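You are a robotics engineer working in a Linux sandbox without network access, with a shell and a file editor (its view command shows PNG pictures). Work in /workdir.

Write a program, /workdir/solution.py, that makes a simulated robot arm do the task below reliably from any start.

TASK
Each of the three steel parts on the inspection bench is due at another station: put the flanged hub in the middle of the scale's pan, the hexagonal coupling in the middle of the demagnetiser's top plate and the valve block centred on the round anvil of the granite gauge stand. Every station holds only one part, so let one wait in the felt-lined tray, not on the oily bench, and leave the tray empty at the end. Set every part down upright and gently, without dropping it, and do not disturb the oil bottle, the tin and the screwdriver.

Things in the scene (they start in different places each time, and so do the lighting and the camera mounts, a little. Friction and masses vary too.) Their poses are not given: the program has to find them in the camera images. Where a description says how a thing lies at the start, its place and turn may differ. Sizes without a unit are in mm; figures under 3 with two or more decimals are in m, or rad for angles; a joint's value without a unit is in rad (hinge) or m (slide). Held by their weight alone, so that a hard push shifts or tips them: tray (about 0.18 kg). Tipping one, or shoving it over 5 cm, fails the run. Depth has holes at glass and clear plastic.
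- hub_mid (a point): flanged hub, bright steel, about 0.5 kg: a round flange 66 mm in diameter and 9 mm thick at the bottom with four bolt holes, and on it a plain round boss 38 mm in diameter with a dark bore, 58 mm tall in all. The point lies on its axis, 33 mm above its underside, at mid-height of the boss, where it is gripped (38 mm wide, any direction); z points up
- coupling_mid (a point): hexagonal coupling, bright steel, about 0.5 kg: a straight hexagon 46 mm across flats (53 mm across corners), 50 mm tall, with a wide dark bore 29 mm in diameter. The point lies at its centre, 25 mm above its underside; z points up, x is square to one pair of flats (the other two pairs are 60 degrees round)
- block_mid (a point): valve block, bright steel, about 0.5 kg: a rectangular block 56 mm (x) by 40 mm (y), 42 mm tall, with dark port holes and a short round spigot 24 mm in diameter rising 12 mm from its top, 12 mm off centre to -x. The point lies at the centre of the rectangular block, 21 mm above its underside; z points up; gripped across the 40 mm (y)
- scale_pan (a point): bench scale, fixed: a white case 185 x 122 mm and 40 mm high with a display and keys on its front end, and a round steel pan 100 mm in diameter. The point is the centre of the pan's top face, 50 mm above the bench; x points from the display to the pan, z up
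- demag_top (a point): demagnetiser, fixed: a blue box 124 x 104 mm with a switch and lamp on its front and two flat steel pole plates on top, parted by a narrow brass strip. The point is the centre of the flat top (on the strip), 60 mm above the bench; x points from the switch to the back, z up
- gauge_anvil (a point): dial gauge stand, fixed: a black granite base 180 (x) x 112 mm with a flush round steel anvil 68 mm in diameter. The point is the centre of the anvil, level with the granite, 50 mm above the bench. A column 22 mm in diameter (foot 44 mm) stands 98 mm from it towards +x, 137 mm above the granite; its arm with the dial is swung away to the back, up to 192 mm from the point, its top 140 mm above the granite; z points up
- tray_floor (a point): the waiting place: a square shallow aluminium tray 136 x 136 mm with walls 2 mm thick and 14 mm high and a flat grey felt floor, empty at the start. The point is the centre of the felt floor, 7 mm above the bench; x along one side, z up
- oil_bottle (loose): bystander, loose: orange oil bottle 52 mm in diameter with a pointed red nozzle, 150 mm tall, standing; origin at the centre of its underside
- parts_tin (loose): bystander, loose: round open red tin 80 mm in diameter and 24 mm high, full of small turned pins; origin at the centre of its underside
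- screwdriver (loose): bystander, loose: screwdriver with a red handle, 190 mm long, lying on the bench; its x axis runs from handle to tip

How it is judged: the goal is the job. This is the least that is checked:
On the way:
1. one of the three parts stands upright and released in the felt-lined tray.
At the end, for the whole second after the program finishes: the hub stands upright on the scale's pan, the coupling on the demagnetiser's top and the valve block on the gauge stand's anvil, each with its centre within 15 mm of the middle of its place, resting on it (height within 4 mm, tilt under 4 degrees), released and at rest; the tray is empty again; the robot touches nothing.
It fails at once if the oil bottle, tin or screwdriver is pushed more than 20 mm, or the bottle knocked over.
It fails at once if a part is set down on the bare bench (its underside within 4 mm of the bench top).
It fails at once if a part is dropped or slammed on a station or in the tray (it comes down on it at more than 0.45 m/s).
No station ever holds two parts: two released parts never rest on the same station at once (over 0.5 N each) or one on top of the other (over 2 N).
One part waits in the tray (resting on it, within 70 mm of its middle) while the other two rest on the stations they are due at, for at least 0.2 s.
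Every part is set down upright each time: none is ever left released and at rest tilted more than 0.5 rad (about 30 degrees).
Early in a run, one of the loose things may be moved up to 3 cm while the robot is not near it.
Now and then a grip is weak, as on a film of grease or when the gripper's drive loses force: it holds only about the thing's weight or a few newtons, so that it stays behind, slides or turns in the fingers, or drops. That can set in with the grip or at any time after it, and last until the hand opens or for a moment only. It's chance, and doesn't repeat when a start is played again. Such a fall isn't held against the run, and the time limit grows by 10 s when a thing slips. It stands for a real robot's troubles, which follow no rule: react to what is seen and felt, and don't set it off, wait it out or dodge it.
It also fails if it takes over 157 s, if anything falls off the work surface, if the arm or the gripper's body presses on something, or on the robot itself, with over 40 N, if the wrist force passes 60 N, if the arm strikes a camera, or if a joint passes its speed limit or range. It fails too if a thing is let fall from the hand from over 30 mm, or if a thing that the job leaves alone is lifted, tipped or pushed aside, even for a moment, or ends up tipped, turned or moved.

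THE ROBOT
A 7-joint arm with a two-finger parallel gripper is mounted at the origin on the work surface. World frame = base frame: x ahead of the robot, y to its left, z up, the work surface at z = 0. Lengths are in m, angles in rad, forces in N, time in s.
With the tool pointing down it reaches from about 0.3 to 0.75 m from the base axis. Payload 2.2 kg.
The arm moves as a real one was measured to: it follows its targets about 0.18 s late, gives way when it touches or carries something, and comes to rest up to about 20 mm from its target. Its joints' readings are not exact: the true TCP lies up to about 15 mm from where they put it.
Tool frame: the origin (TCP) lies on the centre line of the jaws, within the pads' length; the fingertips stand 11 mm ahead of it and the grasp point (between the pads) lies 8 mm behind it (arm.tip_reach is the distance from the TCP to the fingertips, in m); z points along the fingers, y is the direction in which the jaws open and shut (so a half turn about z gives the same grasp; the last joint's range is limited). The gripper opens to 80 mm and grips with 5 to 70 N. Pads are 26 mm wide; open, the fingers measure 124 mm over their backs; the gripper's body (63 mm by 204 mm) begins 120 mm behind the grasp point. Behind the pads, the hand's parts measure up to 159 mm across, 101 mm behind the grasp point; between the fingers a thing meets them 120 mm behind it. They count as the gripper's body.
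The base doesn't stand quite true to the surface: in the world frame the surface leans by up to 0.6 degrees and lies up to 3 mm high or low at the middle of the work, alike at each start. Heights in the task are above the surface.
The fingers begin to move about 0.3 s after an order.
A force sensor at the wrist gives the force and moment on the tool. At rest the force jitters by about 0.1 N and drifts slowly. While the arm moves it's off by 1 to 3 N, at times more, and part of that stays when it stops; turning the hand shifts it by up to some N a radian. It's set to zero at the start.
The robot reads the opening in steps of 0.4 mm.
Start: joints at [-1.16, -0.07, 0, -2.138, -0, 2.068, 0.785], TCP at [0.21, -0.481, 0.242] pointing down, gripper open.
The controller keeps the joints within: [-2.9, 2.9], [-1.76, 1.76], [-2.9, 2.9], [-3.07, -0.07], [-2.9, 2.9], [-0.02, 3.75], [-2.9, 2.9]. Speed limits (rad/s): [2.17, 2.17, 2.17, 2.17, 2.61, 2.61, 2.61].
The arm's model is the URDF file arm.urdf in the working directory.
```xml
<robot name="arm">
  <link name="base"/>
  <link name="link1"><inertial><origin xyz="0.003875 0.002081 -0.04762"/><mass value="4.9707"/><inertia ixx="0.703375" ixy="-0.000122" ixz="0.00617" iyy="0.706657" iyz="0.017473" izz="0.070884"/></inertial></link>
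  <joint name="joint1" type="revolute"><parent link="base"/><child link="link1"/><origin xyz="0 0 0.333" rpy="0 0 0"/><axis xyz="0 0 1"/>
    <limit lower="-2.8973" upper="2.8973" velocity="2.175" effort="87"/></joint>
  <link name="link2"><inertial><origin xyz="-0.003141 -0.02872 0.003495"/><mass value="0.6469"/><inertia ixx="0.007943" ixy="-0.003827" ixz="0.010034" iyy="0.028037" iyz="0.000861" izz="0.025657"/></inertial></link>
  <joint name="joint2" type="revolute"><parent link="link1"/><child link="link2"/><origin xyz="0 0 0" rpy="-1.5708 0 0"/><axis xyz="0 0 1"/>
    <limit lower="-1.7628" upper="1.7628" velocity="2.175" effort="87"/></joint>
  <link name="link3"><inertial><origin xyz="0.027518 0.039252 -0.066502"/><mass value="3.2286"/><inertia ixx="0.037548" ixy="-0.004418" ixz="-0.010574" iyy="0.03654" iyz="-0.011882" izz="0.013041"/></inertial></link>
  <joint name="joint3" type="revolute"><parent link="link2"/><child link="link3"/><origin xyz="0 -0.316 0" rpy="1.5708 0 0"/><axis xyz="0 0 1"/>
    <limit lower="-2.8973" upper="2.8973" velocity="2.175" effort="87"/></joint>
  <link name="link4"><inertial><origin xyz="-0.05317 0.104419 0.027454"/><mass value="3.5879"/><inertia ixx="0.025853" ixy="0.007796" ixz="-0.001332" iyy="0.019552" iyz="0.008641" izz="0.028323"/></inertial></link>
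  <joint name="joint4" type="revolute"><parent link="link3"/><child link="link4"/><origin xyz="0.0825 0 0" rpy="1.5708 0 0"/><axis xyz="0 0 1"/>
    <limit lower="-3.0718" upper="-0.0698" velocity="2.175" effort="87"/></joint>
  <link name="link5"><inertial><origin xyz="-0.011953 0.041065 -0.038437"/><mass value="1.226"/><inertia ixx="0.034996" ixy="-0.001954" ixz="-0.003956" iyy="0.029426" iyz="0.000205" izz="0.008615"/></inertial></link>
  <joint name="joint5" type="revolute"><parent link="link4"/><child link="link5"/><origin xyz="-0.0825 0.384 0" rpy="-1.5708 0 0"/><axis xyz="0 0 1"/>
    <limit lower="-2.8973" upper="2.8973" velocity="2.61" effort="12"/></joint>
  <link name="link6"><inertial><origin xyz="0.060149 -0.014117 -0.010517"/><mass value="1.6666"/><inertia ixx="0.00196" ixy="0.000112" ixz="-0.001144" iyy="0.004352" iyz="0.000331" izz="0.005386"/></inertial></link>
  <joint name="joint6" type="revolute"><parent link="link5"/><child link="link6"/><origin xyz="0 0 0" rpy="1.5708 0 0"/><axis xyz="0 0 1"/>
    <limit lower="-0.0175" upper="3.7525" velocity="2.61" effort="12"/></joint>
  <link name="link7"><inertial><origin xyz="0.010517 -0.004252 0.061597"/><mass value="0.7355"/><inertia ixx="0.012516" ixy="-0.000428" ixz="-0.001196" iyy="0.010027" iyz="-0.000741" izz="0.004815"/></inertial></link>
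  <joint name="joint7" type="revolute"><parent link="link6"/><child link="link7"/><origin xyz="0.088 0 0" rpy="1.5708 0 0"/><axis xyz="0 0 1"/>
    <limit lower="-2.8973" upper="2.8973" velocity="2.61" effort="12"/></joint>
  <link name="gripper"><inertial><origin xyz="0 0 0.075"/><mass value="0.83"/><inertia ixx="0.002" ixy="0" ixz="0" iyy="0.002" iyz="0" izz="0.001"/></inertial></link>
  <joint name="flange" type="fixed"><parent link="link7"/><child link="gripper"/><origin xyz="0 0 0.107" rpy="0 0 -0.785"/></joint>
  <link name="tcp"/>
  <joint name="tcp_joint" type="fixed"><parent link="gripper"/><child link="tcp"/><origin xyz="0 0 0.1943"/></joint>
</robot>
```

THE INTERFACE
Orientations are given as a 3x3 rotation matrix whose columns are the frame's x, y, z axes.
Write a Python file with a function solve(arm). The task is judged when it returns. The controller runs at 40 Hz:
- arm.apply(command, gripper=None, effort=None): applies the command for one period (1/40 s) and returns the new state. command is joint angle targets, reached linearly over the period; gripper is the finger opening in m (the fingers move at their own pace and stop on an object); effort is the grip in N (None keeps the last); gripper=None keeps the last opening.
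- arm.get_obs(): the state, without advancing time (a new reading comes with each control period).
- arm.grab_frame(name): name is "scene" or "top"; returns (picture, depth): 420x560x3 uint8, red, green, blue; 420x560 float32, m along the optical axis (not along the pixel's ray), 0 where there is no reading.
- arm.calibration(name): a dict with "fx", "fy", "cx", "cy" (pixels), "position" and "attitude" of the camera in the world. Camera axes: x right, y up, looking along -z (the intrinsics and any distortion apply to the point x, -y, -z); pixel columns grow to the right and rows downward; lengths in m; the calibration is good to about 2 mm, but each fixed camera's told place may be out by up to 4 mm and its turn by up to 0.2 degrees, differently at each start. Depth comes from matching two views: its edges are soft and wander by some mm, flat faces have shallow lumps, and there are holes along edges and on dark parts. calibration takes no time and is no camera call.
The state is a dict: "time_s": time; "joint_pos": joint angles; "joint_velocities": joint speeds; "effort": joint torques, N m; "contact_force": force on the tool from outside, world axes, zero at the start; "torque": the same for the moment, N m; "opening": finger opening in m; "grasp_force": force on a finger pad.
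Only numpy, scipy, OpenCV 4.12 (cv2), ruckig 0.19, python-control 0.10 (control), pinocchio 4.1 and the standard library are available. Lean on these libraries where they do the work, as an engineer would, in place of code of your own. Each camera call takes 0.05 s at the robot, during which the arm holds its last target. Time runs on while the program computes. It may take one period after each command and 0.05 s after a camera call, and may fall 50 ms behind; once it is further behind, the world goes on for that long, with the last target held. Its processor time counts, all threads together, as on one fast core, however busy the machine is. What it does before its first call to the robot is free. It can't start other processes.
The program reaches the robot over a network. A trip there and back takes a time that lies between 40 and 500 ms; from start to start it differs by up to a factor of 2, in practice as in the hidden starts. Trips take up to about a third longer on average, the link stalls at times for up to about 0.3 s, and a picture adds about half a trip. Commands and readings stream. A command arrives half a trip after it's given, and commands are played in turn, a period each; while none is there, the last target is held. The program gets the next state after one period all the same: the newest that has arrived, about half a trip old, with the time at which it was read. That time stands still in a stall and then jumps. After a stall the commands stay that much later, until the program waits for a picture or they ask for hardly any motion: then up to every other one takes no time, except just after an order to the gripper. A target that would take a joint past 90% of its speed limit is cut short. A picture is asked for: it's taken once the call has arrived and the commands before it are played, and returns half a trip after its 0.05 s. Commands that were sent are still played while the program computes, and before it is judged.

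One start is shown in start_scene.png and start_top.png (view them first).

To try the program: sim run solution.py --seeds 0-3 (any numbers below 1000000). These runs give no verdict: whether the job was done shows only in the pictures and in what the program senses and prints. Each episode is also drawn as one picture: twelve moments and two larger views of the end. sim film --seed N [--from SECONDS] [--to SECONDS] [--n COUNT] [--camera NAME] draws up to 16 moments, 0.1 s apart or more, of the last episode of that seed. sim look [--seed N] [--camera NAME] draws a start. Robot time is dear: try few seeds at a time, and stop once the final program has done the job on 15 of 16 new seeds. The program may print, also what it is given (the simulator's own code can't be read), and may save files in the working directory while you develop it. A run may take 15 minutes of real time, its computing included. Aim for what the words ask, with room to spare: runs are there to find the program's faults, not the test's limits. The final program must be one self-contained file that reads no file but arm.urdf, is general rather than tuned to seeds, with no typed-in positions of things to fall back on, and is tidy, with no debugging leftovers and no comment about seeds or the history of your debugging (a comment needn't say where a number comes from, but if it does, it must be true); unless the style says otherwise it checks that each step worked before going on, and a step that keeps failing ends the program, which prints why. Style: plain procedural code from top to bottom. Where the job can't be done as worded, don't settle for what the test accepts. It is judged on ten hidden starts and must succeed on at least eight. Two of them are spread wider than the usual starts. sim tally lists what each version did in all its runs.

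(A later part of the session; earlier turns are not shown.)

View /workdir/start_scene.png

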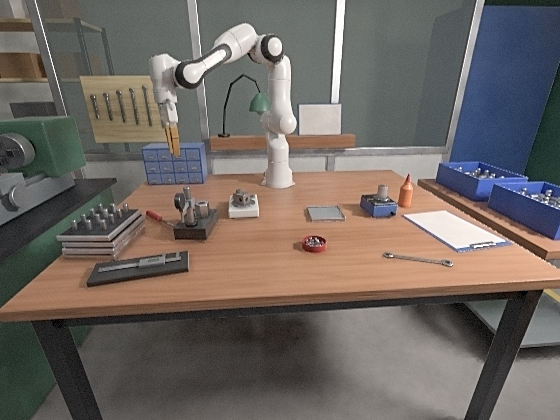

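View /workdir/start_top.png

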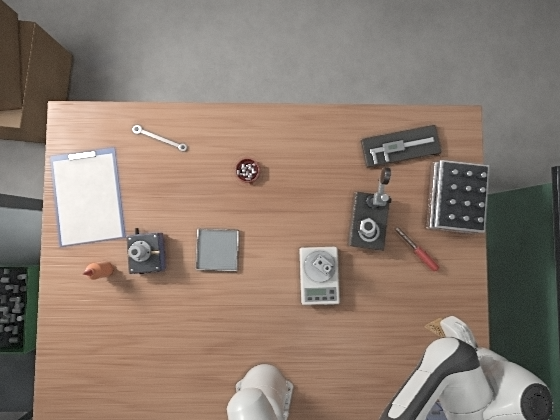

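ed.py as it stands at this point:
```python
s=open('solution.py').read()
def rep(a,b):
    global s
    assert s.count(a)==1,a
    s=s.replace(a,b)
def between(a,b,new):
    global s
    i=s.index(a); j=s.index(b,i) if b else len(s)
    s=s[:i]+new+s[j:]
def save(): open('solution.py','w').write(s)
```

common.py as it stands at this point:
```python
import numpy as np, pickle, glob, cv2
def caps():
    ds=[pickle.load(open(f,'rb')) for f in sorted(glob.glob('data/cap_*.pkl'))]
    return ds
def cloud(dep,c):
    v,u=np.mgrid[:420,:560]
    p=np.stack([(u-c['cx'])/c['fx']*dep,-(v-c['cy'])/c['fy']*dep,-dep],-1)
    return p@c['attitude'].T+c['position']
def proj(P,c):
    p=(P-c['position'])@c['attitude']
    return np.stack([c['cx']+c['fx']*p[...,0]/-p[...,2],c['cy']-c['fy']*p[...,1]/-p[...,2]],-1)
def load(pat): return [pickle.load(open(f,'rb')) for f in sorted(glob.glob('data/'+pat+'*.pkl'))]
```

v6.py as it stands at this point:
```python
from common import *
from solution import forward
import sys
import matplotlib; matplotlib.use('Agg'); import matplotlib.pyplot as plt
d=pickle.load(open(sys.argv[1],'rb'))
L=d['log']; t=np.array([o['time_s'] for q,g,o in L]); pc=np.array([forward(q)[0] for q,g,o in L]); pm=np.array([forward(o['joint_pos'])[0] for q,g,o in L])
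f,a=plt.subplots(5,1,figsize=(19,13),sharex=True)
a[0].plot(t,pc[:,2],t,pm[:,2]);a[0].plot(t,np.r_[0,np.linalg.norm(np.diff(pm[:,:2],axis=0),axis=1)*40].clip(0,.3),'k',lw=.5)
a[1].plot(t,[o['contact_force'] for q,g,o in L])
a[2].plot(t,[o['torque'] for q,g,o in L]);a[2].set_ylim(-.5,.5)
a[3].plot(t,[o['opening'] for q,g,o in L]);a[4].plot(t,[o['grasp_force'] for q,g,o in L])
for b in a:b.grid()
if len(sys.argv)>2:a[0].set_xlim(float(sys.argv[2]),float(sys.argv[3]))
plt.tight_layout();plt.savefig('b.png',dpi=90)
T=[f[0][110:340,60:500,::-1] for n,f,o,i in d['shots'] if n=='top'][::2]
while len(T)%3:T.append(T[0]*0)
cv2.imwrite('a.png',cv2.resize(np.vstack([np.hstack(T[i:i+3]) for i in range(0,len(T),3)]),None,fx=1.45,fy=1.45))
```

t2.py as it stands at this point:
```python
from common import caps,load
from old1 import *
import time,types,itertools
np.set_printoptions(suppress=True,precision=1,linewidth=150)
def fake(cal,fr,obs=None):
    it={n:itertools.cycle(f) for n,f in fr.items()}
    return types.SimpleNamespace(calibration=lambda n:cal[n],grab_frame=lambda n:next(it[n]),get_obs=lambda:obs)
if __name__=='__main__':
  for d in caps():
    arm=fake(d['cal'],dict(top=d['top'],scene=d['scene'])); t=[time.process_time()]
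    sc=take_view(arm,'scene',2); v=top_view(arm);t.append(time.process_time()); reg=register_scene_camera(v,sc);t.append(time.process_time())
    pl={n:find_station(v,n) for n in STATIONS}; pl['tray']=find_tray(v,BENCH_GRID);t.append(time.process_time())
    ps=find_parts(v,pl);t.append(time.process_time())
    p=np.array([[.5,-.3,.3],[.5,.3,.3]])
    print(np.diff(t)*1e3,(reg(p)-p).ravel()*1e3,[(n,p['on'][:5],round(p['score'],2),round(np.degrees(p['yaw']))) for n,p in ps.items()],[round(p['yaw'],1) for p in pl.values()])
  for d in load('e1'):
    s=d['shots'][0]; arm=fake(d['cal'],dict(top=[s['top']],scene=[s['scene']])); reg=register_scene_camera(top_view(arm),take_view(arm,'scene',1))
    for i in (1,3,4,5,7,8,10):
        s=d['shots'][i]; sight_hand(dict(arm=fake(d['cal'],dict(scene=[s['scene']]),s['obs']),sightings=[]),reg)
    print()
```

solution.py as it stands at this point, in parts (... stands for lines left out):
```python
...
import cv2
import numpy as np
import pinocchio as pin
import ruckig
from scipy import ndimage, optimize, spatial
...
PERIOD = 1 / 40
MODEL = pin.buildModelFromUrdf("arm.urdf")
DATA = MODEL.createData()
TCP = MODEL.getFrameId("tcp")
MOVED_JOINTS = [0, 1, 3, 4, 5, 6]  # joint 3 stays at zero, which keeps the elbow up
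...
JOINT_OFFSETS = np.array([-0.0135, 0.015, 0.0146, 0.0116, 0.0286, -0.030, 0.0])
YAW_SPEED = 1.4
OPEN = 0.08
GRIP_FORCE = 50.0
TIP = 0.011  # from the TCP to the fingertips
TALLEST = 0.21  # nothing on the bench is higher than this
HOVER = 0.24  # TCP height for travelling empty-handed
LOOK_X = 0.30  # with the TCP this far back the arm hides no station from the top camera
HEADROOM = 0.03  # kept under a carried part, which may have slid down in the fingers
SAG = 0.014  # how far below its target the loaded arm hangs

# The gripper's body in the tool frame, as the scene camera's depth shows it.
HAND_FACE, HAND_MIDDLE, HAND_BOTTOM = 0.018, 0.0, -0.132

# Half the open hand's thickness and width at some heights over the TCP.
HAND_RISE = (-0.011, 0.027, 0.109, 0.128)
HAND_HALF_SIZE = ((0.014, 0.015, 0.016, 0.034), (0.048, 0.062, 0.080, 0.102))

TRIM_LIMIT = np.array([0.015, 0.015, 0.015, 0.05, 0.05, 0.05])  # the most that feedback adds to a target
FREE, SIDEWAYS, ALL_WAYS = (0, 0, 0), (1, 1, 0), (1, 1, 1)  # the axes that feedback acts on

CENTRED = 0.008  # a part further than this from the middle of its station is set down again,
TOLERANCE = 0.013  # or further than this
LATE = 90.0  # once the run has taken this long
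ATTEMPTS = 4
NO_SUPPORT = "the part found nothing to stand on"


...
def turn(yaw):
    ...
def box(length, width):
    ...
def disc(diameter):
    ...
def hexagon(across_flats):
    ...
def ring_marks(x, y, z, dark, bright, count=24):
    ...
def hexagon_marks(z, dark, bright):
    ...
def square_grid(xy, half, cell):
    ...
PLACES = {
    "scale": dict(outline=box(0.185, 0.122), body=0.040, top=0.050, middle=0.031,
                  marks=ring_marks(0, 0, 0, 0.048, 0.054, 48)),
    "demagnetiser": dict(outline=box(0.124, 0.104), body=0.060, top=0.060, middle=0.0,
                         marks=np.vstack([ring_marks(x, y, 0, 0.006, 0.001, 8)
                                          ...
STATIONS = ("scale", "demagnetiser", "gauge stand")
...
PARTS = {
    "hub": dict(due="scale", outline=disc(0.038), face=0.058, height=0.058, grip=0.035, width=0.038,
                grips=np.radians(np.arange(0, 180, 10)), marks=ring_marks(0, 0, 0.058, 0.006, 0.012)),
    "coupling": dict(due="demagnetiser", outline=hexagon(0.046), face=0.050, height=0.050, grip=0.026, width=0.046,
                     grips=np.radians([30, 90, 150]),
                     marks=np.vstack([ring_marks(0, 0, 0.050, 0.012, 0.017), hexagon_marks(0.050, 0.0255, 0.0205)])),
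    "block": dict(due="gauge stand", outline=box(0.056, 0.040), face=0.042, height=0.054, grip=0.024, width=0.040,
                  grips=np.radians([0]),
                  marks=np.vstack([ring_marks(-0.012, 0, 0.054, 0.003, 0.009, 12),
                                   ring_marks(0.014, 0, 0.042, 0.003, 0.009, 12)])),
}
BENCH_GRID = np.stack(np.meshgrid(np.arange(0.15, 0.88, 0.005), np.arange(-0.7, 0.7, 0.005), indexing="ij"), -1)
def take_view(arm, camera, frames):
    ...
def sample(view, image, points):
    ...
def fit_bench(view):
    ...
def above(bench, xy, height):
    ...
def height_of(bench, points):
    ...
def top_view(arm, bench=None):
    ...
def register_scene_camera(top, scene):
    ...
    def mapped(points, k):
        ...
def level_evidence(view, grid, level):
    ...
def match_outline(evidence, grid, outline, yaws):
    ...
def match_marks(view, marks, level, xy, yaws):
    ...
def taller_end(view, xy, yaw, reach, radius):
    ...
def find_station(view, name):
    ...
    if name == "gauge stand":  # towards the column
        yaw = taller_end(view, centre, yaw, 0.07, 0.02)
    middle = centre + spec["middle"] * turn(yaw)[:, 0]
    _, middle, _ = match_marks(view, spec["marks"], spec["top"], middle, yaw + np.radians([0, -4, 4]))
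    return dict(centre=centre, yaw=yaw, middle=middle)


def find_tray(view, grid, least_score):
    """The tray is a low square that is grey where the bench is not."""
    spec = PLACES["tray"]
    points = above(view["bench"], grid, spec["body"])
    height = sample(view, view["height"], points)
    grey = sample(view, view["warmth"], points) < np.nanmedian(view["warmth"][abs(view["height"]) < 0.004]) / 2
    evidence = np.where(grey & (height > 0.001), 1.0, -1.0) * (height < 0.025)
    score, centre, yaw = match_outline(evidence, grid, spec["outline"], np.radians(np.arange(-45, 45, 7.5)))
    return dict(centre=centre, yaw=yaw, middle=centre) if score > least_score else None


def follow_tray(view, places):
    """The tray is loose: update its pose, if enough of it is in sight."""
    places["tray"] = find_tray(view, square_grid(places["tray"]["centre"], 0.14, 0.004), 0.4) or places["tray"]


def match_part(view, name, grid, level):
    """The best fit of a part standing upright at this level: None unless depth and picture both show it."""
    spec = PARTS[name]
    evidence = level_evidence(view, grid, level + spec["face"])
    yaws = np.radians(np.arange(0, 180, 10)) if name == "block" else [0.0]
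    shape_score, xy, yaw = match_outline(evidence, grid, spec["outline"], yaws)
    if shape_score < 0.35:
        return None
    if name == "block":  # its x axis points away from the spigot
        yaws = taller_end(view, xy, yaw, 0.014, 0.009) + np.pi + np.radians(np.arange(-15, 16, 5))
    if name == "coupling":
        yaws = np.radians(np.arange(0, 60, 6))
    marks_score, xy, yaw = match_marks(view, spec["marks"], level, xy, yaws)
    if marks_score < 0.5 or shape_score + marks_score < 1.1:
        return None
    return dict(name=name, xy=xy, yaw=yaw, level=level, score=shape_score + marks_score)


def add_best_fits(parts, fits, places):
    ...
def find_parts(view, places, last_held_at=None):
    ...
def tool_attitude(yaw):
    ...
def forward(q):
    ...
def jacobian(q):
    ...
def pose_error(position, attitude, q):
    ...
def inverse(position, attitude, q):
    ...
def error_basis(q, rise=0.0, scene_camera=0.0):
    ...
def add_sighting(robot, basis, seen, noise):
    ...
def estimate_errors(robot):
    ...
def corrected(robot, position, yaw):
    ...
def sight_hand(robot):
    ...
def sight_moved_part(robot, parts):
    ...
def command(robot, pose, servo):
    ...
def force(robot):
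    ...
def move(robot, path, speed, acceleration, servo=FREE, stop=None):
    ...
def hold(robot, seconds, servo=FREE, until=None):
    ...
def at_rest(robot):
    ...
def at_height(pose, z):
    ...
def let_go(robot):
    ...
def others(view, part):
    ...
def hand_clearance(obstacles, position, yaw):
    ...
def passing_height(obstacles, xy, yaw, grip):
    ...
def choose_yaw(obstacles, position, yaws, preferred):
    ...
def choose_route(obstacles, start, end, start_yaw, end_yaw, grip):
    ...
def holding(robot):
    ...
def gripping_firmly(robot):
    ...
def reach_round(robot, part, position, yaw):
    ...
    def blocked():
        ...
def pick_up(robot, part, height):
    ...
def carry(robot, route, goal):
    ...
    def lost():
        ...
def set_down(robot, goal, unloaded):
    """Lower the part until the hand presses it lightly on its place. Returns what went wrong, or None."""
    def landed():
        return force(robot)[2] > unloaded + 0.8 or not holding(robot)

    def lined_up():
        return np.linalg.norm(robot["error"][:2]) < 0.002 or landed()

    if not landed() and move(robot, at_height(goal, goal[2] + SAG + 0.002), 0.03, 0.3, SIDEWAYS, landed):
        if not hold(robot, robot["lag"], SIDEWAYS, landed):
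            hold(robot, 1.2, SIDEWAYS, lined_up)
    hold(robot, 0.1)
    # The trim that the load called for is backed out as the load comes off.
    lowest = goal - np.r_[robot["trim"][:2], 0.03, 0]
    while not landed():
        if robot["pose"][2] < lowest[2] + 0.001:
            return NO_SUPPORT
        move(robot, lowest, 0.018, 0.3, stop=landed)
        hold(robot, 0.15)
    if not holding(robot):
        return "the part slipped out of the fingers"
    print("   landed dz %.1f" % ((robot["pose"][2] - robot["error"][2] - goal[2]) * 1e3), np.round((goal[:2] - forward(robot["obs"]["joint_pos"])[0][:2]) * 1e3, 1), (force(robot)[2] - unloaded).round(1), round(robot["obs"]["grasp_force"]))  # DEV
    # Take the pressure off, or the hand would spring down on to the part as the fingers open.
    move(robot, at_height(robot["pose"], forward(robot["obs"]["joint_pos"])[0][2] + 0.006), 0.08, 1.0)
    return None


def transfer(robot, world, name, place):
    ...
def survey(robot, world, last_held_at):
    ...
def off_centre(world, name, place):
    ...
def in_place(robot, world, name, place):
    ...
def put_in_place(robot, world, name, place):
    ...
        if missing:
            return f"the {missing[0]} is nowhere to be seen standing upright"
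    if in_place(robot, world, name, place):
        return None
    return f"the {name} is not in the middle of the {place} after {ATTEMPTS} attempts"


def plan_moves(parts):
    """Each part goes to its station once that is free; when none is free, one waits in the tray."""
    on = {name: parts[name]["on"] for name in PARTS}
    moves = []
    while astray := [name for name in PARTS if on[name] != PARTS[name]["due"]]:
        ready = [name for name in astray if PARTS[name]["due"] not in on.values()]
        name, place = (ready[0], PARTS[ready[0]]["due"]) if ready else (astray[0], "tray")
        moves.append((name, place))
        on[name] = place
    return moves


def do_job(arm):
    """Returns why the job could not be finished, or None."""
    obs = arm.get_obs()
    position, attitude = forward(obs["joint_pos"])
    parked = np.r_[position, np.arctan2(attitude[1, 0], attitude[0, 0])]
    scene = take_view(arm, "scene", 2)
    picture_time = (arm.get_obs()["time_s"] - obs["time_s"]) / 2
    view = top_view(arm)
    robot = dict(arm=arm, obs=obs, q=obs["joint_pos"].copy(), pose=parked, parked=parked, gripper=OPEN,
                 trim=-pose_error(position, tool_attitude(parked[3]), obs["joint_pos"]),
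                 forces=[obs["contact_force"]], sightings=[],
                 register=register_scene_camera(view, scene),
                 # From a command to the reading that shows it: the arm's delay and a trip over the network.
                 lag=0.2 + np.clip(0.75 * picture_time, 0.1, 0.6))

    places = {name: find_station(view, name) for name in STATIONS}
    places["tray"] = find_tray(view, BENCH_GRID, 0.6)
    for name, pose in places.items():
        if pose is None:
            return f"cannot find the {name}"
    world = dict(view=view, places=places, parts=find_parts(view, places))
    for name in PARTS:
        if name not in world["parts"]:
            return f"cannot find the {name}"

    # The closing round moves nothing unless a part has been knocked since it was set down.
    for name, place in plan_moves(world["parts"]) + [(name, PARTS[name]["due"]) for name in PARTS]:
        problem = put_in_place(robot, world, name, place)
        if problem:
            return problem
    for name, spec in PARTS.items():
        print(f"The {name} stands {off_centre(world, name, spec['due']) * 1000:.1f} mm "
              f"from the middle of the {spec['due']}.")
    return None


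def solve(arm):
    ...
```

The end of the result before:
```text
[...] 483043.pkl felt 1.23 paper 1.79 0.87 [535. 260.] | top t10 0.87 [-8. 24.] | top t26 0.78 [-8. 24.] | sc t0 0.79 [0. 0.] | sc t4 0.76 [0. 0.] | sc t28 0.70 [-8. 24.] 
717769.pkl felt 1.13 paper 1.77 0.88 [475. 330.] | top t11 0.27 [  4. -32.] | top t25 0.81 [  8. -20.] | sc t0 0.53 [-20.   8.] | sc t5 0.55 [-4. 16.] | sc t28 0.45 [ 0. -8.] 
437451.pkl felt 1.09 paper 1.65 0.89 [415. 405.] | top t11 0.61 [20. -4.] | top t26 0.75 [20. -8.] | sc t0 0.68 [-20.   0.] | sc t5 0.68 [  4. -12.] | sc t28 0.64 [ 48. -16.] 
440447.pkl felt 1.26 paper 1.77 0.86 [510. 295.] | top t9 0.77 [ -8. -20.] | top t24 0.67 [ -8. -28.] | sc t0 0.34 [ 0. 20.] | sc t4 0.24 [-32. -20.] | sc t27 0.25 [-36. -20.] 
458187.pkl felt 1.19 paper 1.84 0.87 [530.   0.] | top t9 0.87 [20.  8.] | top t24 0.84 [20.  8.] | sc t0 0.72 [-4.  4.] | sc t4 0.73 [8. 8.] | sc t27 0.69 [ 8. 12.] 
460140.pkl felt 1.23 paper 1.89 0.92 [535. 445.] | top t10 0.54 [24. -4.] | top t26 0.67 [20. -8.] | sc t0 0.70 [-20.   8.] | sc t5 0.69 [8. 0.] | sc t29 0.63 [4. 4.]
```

```bash
cd /workdir; python - <<'E'
from ed import *
between("def find_tray","def match_part",'''def find_tray(view, grid):
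    """The tray is a low square that is grey where the bench is not."""
    spec = PLACES["tray"]
    points = above(view["bench"], grid, spec["body"])
    height, warmth, grey = (sample(view, view[image], points) for image in ("height", "warmth", "grey"))
    on_bench = abs(view["height"]) < 0.004
    not_wood = (warmth < np.median(view["warmth"][on_bench]) / 2) & (height > 0.001)
    not_paper = grey < 1.45 * np.median(view["grey"][on_bench])
    fits = [match_outline(np.where(felt, 1.0, -1.0) * (height < 0.025), grid, spec["outline"],
                          np.radians(np.arange(-45, 45, 7.5))) for felt in (not_wood & not_paper, not_wood)]
    score, centre, yaw = max(fits, key=lambda fit: fit[0])
    return dict(centre=centre, yaw=yaw, middle=centre) if score > 0.5 else None


def follow_tray(view, places):
    """The tray is loose: update its pose, if enough of it is in sight."""
    places["tray"] = find_tray(view, square_grid(places["tray"]["centre"], 0.128, 0.004)) or places["tray"]


''')
rep("find_tray(view, BENCH_GRID, 0.6)","find_tray(view, BENCH_GRID)")
between("def plan_moves","def do_job",'''def plan_moves(parts, tray):
    """Each part goes to its station once that is free. When none is free, one waits in the tray:
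    by preference one that the arm can reach without hiding the tray from the top camera."""
    def beside_tray(name):
        return abs(np.arctan2(*parts[name]["xy"][::-1]) - np.arctan2(*tray["middle"][::-1])) < 0.45

    on = {name: parts[name]["on"] for name in PARTS}
    moves = []
    while astray := [name for name in PARTS if on[name] != PARTS[name]["due"]]:
        ready = [name for name in astray if PARTS[name]["due"] not in on.values()]
        name, place = (ready[0], PARTS[ready[0]]["due"]) if ready else (min(astray, key=beside_tray), "tray")
        moves.append((name, place))
        on[name] = place
    return moves


''')
rep('plan_moves(world["parts"])','plan_moves(world["parts"], places["tray"])')
rep("0.018, 0.0, -0.132","0.016, -0.001, -0.132")
rep('np.r_[robot["trim"][:2], 0.03, 0]','np.r_[1.5 * robot["trim"][:2], 0.03, 0]')
rep("CENTRED = 0.008","CENTRED = 0.009")
save()
E
cat > drop.py <<'E'

_carry=carry; _n=[0]
def carry(robot,route,goal):
    _n[0]+=1
    if _n[0] in (1,4):
        import types
        arm=robot['arm']; k=[0]; at=route[int(8+(route[0,0]*1e4)%20),:2]
        def ap(q,gripper=None,effort=None):
            if k[0] or np.linalg.norm(robot['pose'][:2]-at)<.01: k[0]+=1
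            return arm.apply(q,gripper=.056 if 0<k[0]<9 else gripper,effort=effort)
        robot['arm']=types.SimpleNamespace(apply=ap); r=_carry(robot,route,goal); robot['arm']=arm; print('   DROP at',at); return r
    return _carry(robot,route,goal)
E
cat solution.py drop.py wrap.py > dev.py; time sim run dev.py --seeds 14,15,16 | grep -v 'grip err\|weight\|yaw\|hand \['
```

```text
seed 14: ran (80.88 s, 1.55 s of it while the program computed)
  peaks (forces smoothed over 0.04 s; joint_speed as a share of its limit): {'wrist_N': 6.18, 'joint_speed': 0.68}
  printed:
    data/run_1799220298738592.pkl
       route [[0.43, -0.4, 0.13, -0.03], [0.41, 0.01, 0.13, 0.75], [0.55, 0.44, 0.13, 1.54]] [0.2 1.6 2.9]
       DROP at [ 0.40107302 -0.09122338]
    19 s: coupling to the tray: the part slipped out of the fingers
       [('block', 'scale', 1.52, 0.05, [-7.5, 6.0]), ('hub', 'demag', 1.48, 0.06, [6.0, -4.0]), ('coupling', 'bench', 1.44, np.float64(0.0), [411.2, -26.3])]
       route [[0.41, -0.03, 0.08, -0.28], [0.45, 0.19, 0.08, 0.51], [0.56, 0.44, 0.08, 1.29]] [-1.2  1.5  3.3]
       landed dz 23.4 [ 1.4 -1.6] 2.6 50
    38 s: coupling to the tray: set down
       [('coupling', 'tray', 1.51, 0.007, [1.0, 7.0]), ('hub', 'demag', 1.48, 0.06, [6.0, -4.0]), ('block', 'scale', 1.47, 0.05, [-7.0, 6.0])]
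       route [[0.59, -0.03, 0.12, 0.37], [0.51, -0.2, 0.12, 0.28], [0.43, -0.38, 0.12, 0.19]] [-0.3  0.5  3. ]
       landed dz -2.7 [-1.3  1.6] 2.7 50
       moved: resid [-0.3 -2.8] e [-1.   2.9  2.7]
    59 s: block to the gauge stand: set down
       [('block', 'gauge', 1.59, 0.05, [2.0, 1.0]), ('coupling', 'tray', 1.49, 0.007, [1.0, 7.0]), ('hub', 'demag', 1.44, 0.06, [6.0, -4.0])]
       route [[0.64, 0.19, 0.14, -0.05], [0.62, 0.08, 0.14, -0.05], [0.59, -0.03, 0.14, -0.05]] [-1.6  3.3  2.9]
       DROP at [0.62299876 0.11537707]
    79 s: hub to the scale: the part slipped out of the fingers
       [('block', 'gauge', 1.6, 0.05, [2.0, 1.0]), ('coupling', 'tray', 1.49, 0.007, [1.0, 7.0])]
    Stopped: the hub is nowhere to be seen standing upright.
seed 15: ran (83.73 s, 1.96 s of it while the program computed)
  peaks (forces smoothed over 0.04 s; joint_speed as a share of its limit): {'wrist_N': 6.47, 'joint_speed': 0.62}
  printed:
    data/run_1799220299578570.pkl
       route [[0.58, -0.23, 0.15, 0.0], [0.4, 0.04, 0.15, 0.79], [0.63, 0.35, 0.15, 1.57]] [-1.1 -1.7 -0.2]
       DROP at [0.42058201 0.112722  ]
    20 s: hub to the tray: the part slipped out of the fingers
       [('coupling', 'gauge', 1.61, 0.05, [19.5, -14.5]), ('block', 'scale', 1.58, 0.05, [-1.0, 2.0]), ('hub', 'bench', 1.43, np.float64(0.0), [415.9, 146.8])]
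       route [[0.42, 0.15, 0.08, 0.07], [0.52, 0.25, 0.08, 0.86], [0.62, 0.35, 0.08, 1.64]] [ 0.3 -0.5  1.2]
       landed dz -0.1 [-1.  -1.7] 3.1 50
       moved: resid [ 5.  -0.8] e [-1.1  3.   1.2]
    41 s: hub to the tray: set down
       [('coupling', 'gauge', 1.58, 0.05, [19.5, -14.5]), ('block', 'scale', 1.57, 0.05, [-1.0, 2.0]), ('hub', 'tray', 1.47, 0.007, [4.0, 8.0])]
       route [[0.63, 0.09, 0.13, 0.16], [0.6, -0.07, 0.13, 0.16], [0.58, -0.24, 0.13, 0.16]] [-1.5  2.7  1.6]
       landed dz -2.2 [-0.9  0.6] 2.7 50
       moved: resid [0.3 0.6] e [-1.3  2.4  1.7]
    62 s: coupling to the demagnetiser: set down
       [('coupling', 'demag', 1.58, 0.06, [3.5, -1.0]), ('block', 'scale', 1.57, 0.05, [-1.0, 2.0]), ('hub', 'tray', 1.48, 0.007, [0.0, 8.0])]
       route [[0.49, -0.05, 0.12, -1.41], [0.55, 0.03, 0.12, -0.89], [0.61, 0.11, 0.12, -0.37]] [-1.1  2.7  2.2]
       DROP at [0.54137391 0.01648816]
    81 s: block to the gauge stand: the part slipped out of the fingers
       [('coupling', 'demag', 1.6, 0.06, [3.5, -1.0]), ('hub', 'tray', 1.45, 0.007, [4.0, 8.0])]
    Stopped: the block is nowhere to be seen standing upright.
seed 16: ran (82.41 s, 2.6 s of it while the program computed)
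  peaks (forces smoothed over 0.04 s; joint_speed as a share of its limit): {'wrist_N': 6.16, 'joint_speed': 0.57}
  printed:
    data/run_1799220298736981.pkl
       route [[0.53, 0.32, 0.14, -0.07], [0.35, 0.07, 0.14, -0.86], [0.57, -0.11, 0.14, -1.64]] [-0.1 -2.2 -0.6]
       DROP at [0.39825241 0.19871117]
    19 s: hub to the tray: the part slipped out of the fingers
       [('block', 'scale', 1.51, 0.05, [5.5, 0.0]), ('coupling', 'gauge', 1.5, 0.05, [-13.5, 11.0]), ('hub', 'bench', 1.49, np.float64(0.0), [311.4, 120.6])]
       route [[0.31, 0.12, 0.09, -0.07], [0.4, 0.01, 0.09, -0.86], [0.57, -0.11, 0.09, -1.64]] [-0.3 -3.2  0.4]
       landed dz -0.9 [-3.   1.5] 3.1 50
       moved: resid [1.4 1.5] e [-1.6 -3.3  0.2]
    39 s: hub to the tray: set down
       [('block', 'scale', 1.5, 0.05, [5.5, 0.0]), ('coupling', 'gauge', 1.49, 0.05, [-13.5, 11.0]), ('hub', 'tray', 1.43, 0.007, [1.5, -4.5])]
       route [[0.45, -0.26, 0.14, -0.28], [0.41, 0.03, 0.14, -0.28], [0.53, 0.33, 0.14, -0.28]] [-1.3 -3.4  0.3]
       landed dz -0.2 [-3.6 -2.5] 3.2 50
       moved: resid [ 1.1 -0.3] e [-0.8 -3.4  0.3]
    59 s: coupling to the demagnetiser: set down
       [('coupling', 'demag', 1.6, 0.06, [6.0, 2.5]), ('hub', 'tray', 1.5, 0.007, [-2.5, -4.5]), ('block', 'scale', 1.5, 0.05, [5.5, 0.0])]
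       route [[0.55, 0.15, 0.12, 0.44], [0.51, -0.06, 0.12, 0.44], [0.47, -0.28, 0.12, 0.44]] [-1.8 -2.8  1.1]
       DROP at [ 0.50929614 -0.04967975]
    75 s: block to the gauge stand: the part slipped out of the fingers
       [('coupling', 'demag', 1.58, 0.06, [6.0, 2.5]), ('hub', 'tray', 1.41, 0.007, [-2.5, -4.5]), ('block', 'bench', 1.11, np.float64(0.01), [433.0, -181.1])]
    77 s: block to the gauge stand: there is no room for the fingers round the part
       [('coupling', 'demag', 1.54, 0.06, [6.0, 2.5]), ('hub', 'tray', 1.42, 0.007, [-2.5, -4.5]), ('block', 'bench', 1.12, np.float64(0.0), [435.0, -190.7])]
    79 s: block to the gauge stand: there is no room for the fingers round the part
       [('coupling', 'demag', 1.55, 0.06, [6.0, 2.5]), ('hub', 'tray', 1.44, 0.007, [-2.5, -4.5]), ('block', 'scale', 1.25, np.float64(0.0), [-92.0, -31.3])]
    80 s: block to the gauge stand: there is no room for the fingers round the part
       [('coupling', 'demag', 1.57, 0.06, [6.0, 2.5]), ('hub', 'tray', 1.47, 0.007, [-2.5, -4.5]), ('block', 'scale', 1.23, np.float64(0.0), [-92.0, -31.3])]
    Stopped: the block is not in the middle of the gauge stand after 4 attempts.
seed 14 drawn, picture: /workdir/pics/film_35_14.png
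seed 15 drawn, picture: /workdir/pics/film_35_15.png
seed 16 drawn, picture: /workdir/pics/film_35_16.png
3 run

real	5m24.717s
user	0m0.086s
sys	0m0.034s
```

```bash
cd /workdir; cat > v11.py <<'E'
from common import *
T=[]
for f in sorted(glob.glob('data/run_*'))[-3:]:
    d=pickle.load(open(f,'rb')); s=[x for x in d['shots'] if x[0]=='top'][-1]
    T.append(cv2.resize(s[1][0][130:320,130:460,::-1],None,fx=3,fy=3,interpolation=cv2.INTER_CUBIC))
cv2.imwrite('a.png',np.vstack(T))
E
python v11.py; python v6.py data/run_1799220298738592.pkl 12 38; python v11.py
```

View /workdir/a.png

View /workdir/b.png

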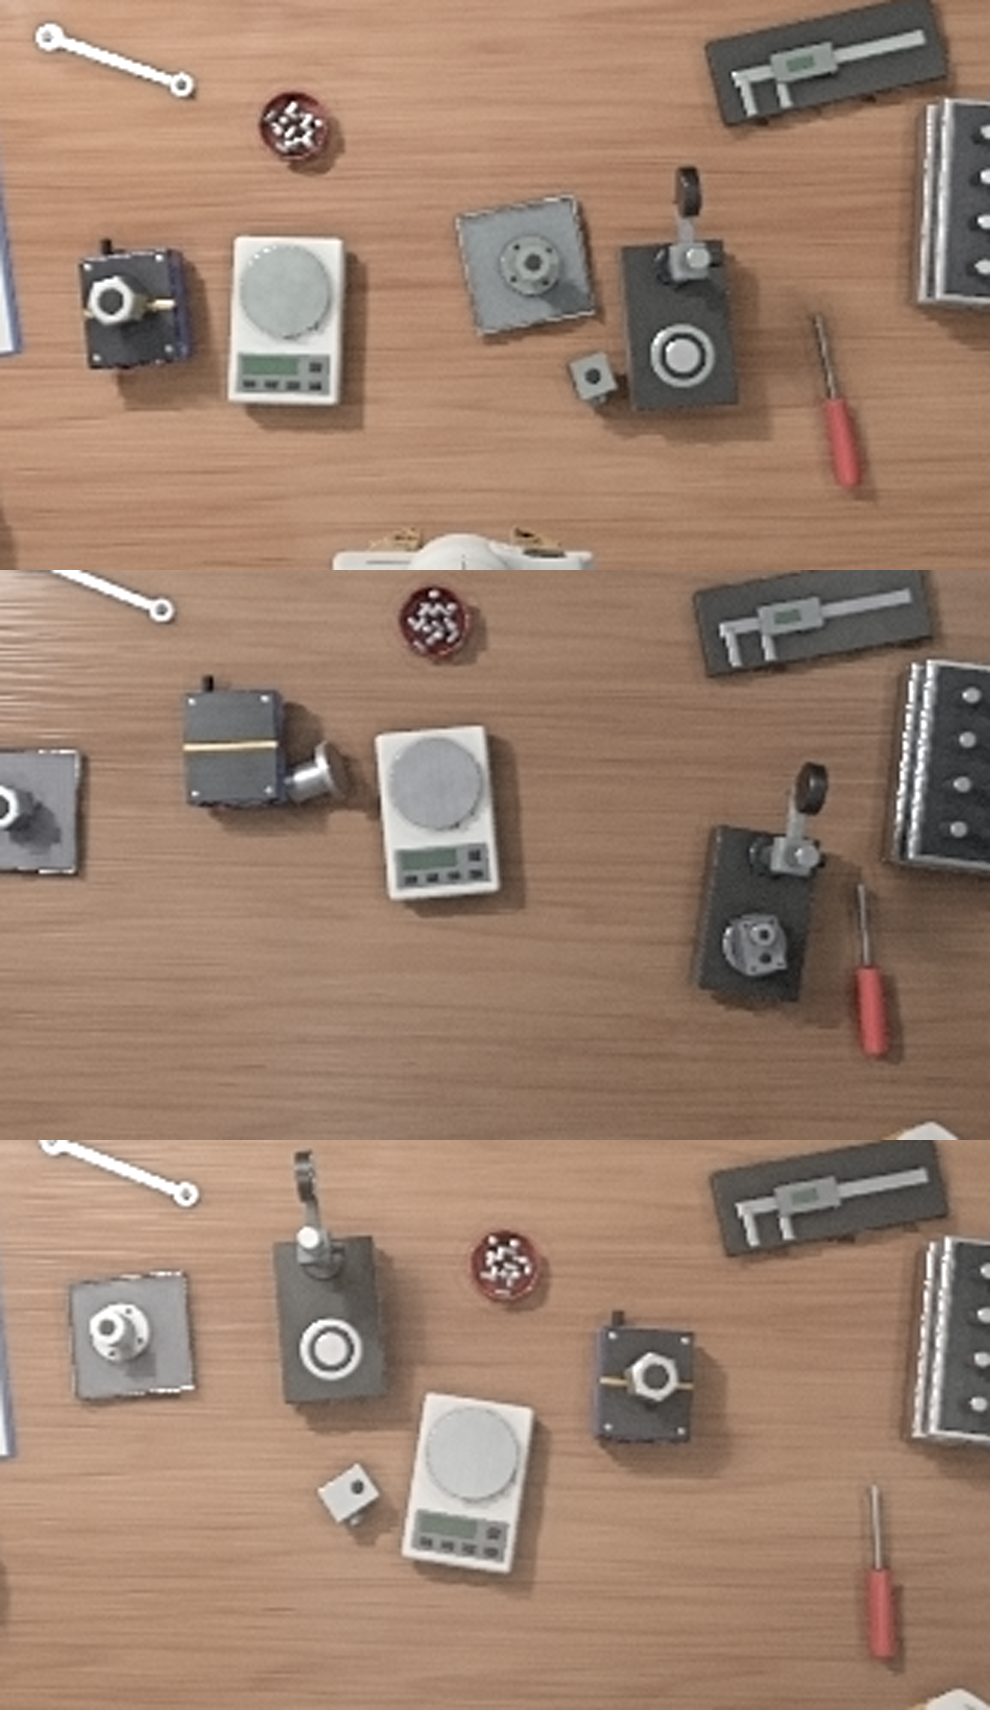

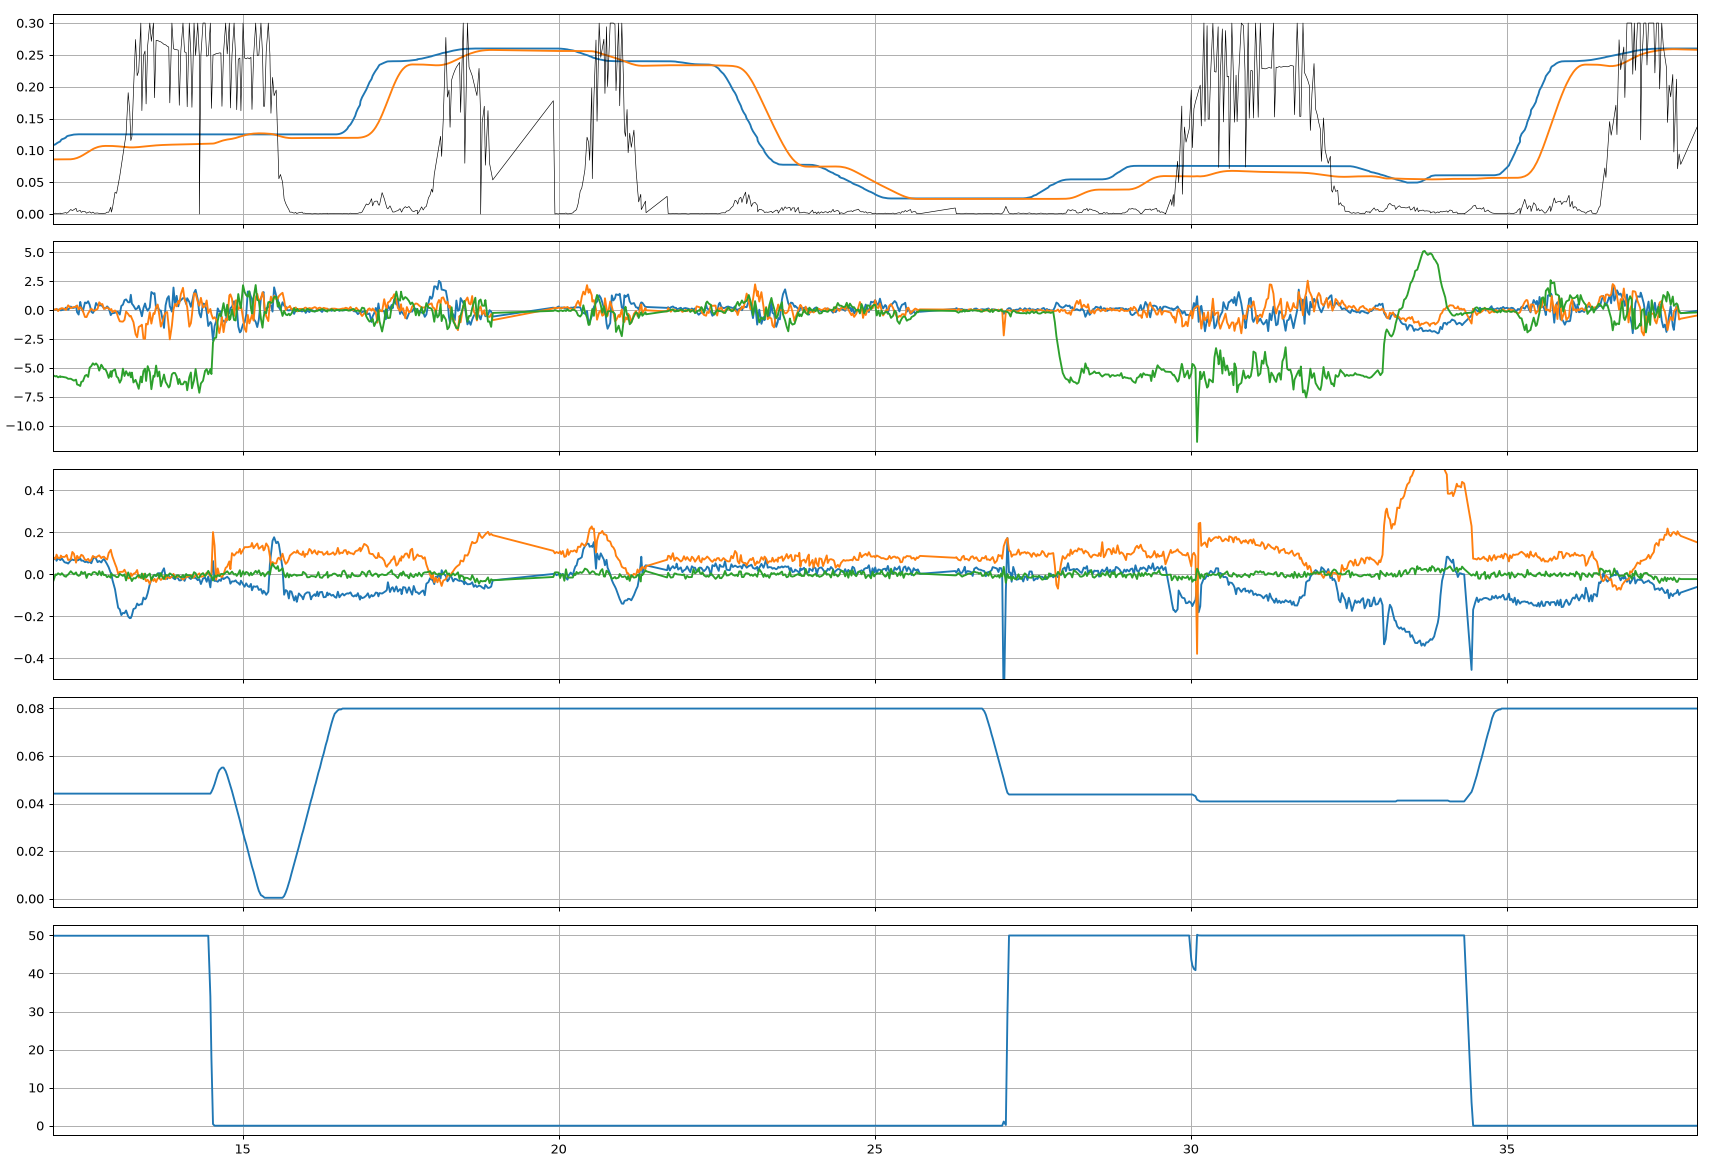

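```bash
cd /workdir; cat > t7.py <<'E'
from t2 import fake
from solution import *
import solution,pickle,glob
mp,mm=solution.match_part,solution.match_marks; last=[0]
def m2(*a): r=mm(*a); last[0]=r[0]; return r
def m1(*a): r=mp(*a); return r and dict(r,marks=last[0])
solution.match_marks=m2; solution.match_part=m1
R={}
for f in sorted(glob.glob('data/run_*'))[4:]:
    d=pickle.load(open(f,'rb')); T=[s for s in d['shots'] if s[0]=='top']; v=top_view(fake(d['cal'],dict(top=[T[0][1],T[1][1]])))
    pl={n:find_station(v,n) for n in STATIONS}; pl['tray']=find_tray(v,BENCH_GRID)
    for k in range(0,len(T),2):
        p=forward(T[k][2]['joint_pos'])[0]
        if p[2]<.2: continue
        w=top_view(fake(d['cal'],dict(top=[T[k][1],T[k+1][1]])),v['bench']); follow_tray(w,pl)
        for n,x in find_parts(w,pl,np.array([.47,-.1]) if '736981' in f and k>10 else None).items(): R.setdefault((n,x['on'],round(x['level'],2)),[]).append((x['score']-x['marks'],x['marks']))
for k,r in sorted(R.items()): print(k,len(r),np.min(r,0).round(2),np.max(r,0).round(2))
E
OPENBLAS_NUM_THREADS=1 python t7.py; grep -v '# DEV' solution.py | sed -n '1,130p'
```

```text
('block', 'gauge stand', 0.05) 41 [0.7 0.8] [0.8 0.9]
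('block', 'scale', np.float64(0.0)) 4 [0.5 0.7] [0.6 0.7]
('block', 'scale', 0.05) 56 [0.6 0.8] [0.8 0.9]
('coupling', 'demagnetiser', 0.06) 63 [0.6 0.8] [0.8 0.9]
('coupling', 'gauge stand', 0.05) 35 [0.7 0.7] [0.8 0.9]
('coupling', 'tray', 0.01) 4 [0.7 0.8] [0.8 0.8]
('hub', 'demagnetiser', 0.06) 20 [0.5 0.8] [0.7 0.9]
('hub', 'scale', 0.05) 19 [0.5 0.8] [0.7 0.9]
('hub', 'tray', 0.01) 60 [0.5 0.8] [0.7 0.9]
"""Move the hub, the coupling and the valve block to their stations, by way of the tray.

The top camera finds the places and the parts. The scene camera, registered to the top camera,
sees where the hand really is, which corrects the joint readings. The wrist force and the finger
opening supervise every grip and set-down, and the bench is looked at afresh after each move.
"""
import cv2
import numpy as np
import pinocchio as pin
import ruckig
from scipy import ndimage, optimize, spatial

cv2.setNumThreads(1)

PERIOD = 1 / 40
MODEL = pin.buildModelFromUrdf("arm.urdf")
DATA = MODEL.createData()
TCP = MODEL.getFrameId("tcp")
MOVED_JOINTS = [0, 1, 3, 4, 5, 6]  # joint 3 stays at zero, which keeps the elbow up
# True minus read joint angles, fitted to where this arm gripped and left parts and to its wrist torques.
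JOINT_OFFSETS = np.array([-0.0135, 0.015, 0.0146, 0.0116, 0.0286, -0.030, 0.0])

YAW_SPEED = 1.4
OPEN = 0.08
GRIP_FORCE = 50.0
TIP = 0.011  # from the TCP to the fingertips
TALLEST = 0.21  # nothing on the bench is higher than this
HOVER = 0.24  # TCP height for travelling empty-handed
LOOK_X = 0.30  # with the TCP this far back the arm hides no station from the top camera
HEADROOM = 0.03  # kept under a carried part, which may have slid down in the fingers
SAG = 0.014  # how far below its target the loaded arm hangs

# The gripper's body in the tool frame, as the scene camera's depth shows it.
HAND_FACE, HAND_MIDDLE, HAND_BOTTOM = 0.016, -0.001, -0.132

# Half the open hand's thickness and width at some heights over the TCP.
HAND_RISE = (-0.011, 0.027, 0.109, 0.128)
HAND_HALF_SIZE = ((0.014, 0.015, 0.016, 0.034), (0.048, 0.062, 0.080, 0.102))

TRIM_LIMIT = np.array([0.015, 0.015, 0.015, 0.05, 0.05, 0.05])  # the most that feedback adds to a target
FREE, SIDEWAYS, ALL_WAYS = (0, 0, 0), (1, 1, 0), (1, 1, 1)  # the axes that feedback acts on

CENTRED = 0.009  # a part further than this from the middle of its station is set down again,
TOLERANCE = 0.013  # or further than this
LATE = 90.0  # once the run has taken this long
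ATTEMPTS = 4
NO_SUPPORT = "the part found nothing to stand on"


# ---------------------------------------------------------------- shapes

def turn(yaw):
    return np.array([[np.cos(yaw), -np.sin(yaw)], [np.sin(yaw), np.cos(yaw)]])


def box(length, width):
    return lambda p: (abs(p) - (length / 2, width / 2)).max(-1)


def disc(diameter):
    return lambda p: np.linalg.norm(p, axis=-1) - diameter / 2


def hexagon(across_flats):
    normals = np.array([turn(a)[:, 0] for a in np.radians([0, 60, 120])])
    return lambda p: abs(p @ normals.T).max(-1) - across_flats / 2


def ring_marks(x, y, z, dark, bright, count=24):
    """Pairs of points, the first darker than the second, on two radii across a round edge."""
    angles = np.arange(count) * 2 * np.pi / count
    return np.array([[[x + r * np.cos(a), y + r * np.sin(a), z] for r in (dark, bright)] for a in angles])


def hexagon_marks(z, dark, bright):
    """The same across the six flats of a hexagon."""
    return np.array([[[*(turn(a) @ (r, along)), z] for r in (dark, bright)]
                     for a in np.radians(np.arange(0, 360, 60)) for along in (-0.01, -0.005, 0.005, 0.01)])


def square_grid(xy, half, cell):
    steps = np.arange(-half, half + cell / 2, cell)
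    return xy + np.stack(np.meshgrid(steps, steps, indexing="ij"), -1)


# outline: distance to the body's edge; body: the body's height; top: the height a part stands at;
# middle: where the part belongs, along the body from its centre; marks: edges seen round that point.
PLACES = {
    "scale": dict(outline=box(0.185, 0.122), body=0.040, top=0.050, middle=0.031,
                  marks=ring_marks(0, 0, 0, 0.048, 0.054, 48)),
    "demagnetiser": dict(outline=box(0.124, 0.104), body=0.060, top=0.060, middle=0.0,
                         marks=np.vstack([ring_marks(x, y, 0, 0.006, 0.001, 8)
                                          for x in (-0.05, 0.05) for y in (-0.04, 0.04)])),
    "gauge stand": dict(outline=box(0.180, 0.112), body=0.050, top=0.050, middle=-0.035,
                        marks=ring_marks(0, 0, 0, 0.037, 0.031, 48)),
    "tray": dict(outline=box(0.136, 0.136), body=0.010, top=0.007),
}
STATIONS = ("scale", "demagnetiser", "gauge stand")

# outline, face: shape and height of the top face; grip: TCP height above the underside;
# width: opening when gripped; grips: hand yaws, relative to the part's, that suit it.
PARTS = {
    "hub": dict(due="scale", outline=disc(0.038), face=0.058, height=0.058, grip=0.035, width=0.038,
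                grips=np.radians(np.arange(0, 180, 10)), marks=ring_marks(0, 0, 0.058, 0.006, 0.012)),
    "coupling": dict(due="demagnetiser", outline=hexagon(0.046), face=0.050, height=0.050, grip=0.026, width=0.046,
                     grips=np.radians([30, 90, 150]),
                     marks=np.vstack([ring_marks(0, 0, 0.050, 0.012, 0.017), hexagon_marks(0.050, 0.0255, 0.0205)])),
    "block": dict(due="gauge stand", outline=box(0.056, 0.040), face=0.042, height=0.054, grip=0.024, width=0.040,
                  grips=np.radians([0]),
                  marks=np.vstack([ring_marks(-0.012, 0, 0.054, 0.003, 0.009, 12),
                                   ring_marks(0.014, 0, 0.042, 0.003, 0.009, 12)])),
}
BENCH_GRID = np.stack(np.meshgrid(np.arange(0.15, 0.88, 0.005), np.arange(-0.7, 0.7, 0.005), indexing="ij"), -1)


# ---------------------------------------------------------------- cameras

def take_view(arm, camera, frames):
    """Average some frames into world points, grey level and warmth (high on the wooden bench)."""
    cal = arm.calibration(camera)
    pictures, depths = zip(*[arm.grab_frame(camera) for _ in range(frames)])
    count = np.count_nonzero(depths, axis=0)
    depth = np.where(count > 0, np.sum(depths, axis=0) / np.maximum(count, 1), np.nan)
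    v, u = np.indices(depth.shape)
    rays = np.stack([(u - cal["cx"]) / cal["fx"], (cal["cy"] - v) / cal["fy"], -np.ones(u.shape)], -1)
    red, green, blue = np.moveaxis(np.mean(pictures, axis=0), -1, 0)
    return dict(cal=cal, points=(rays * depth[..., None]) @ cal["attitude"].T + cal["position"],
                grey=(red + green + blue) / 3, warmth=(red - blue) / (red + blue + 20))
```

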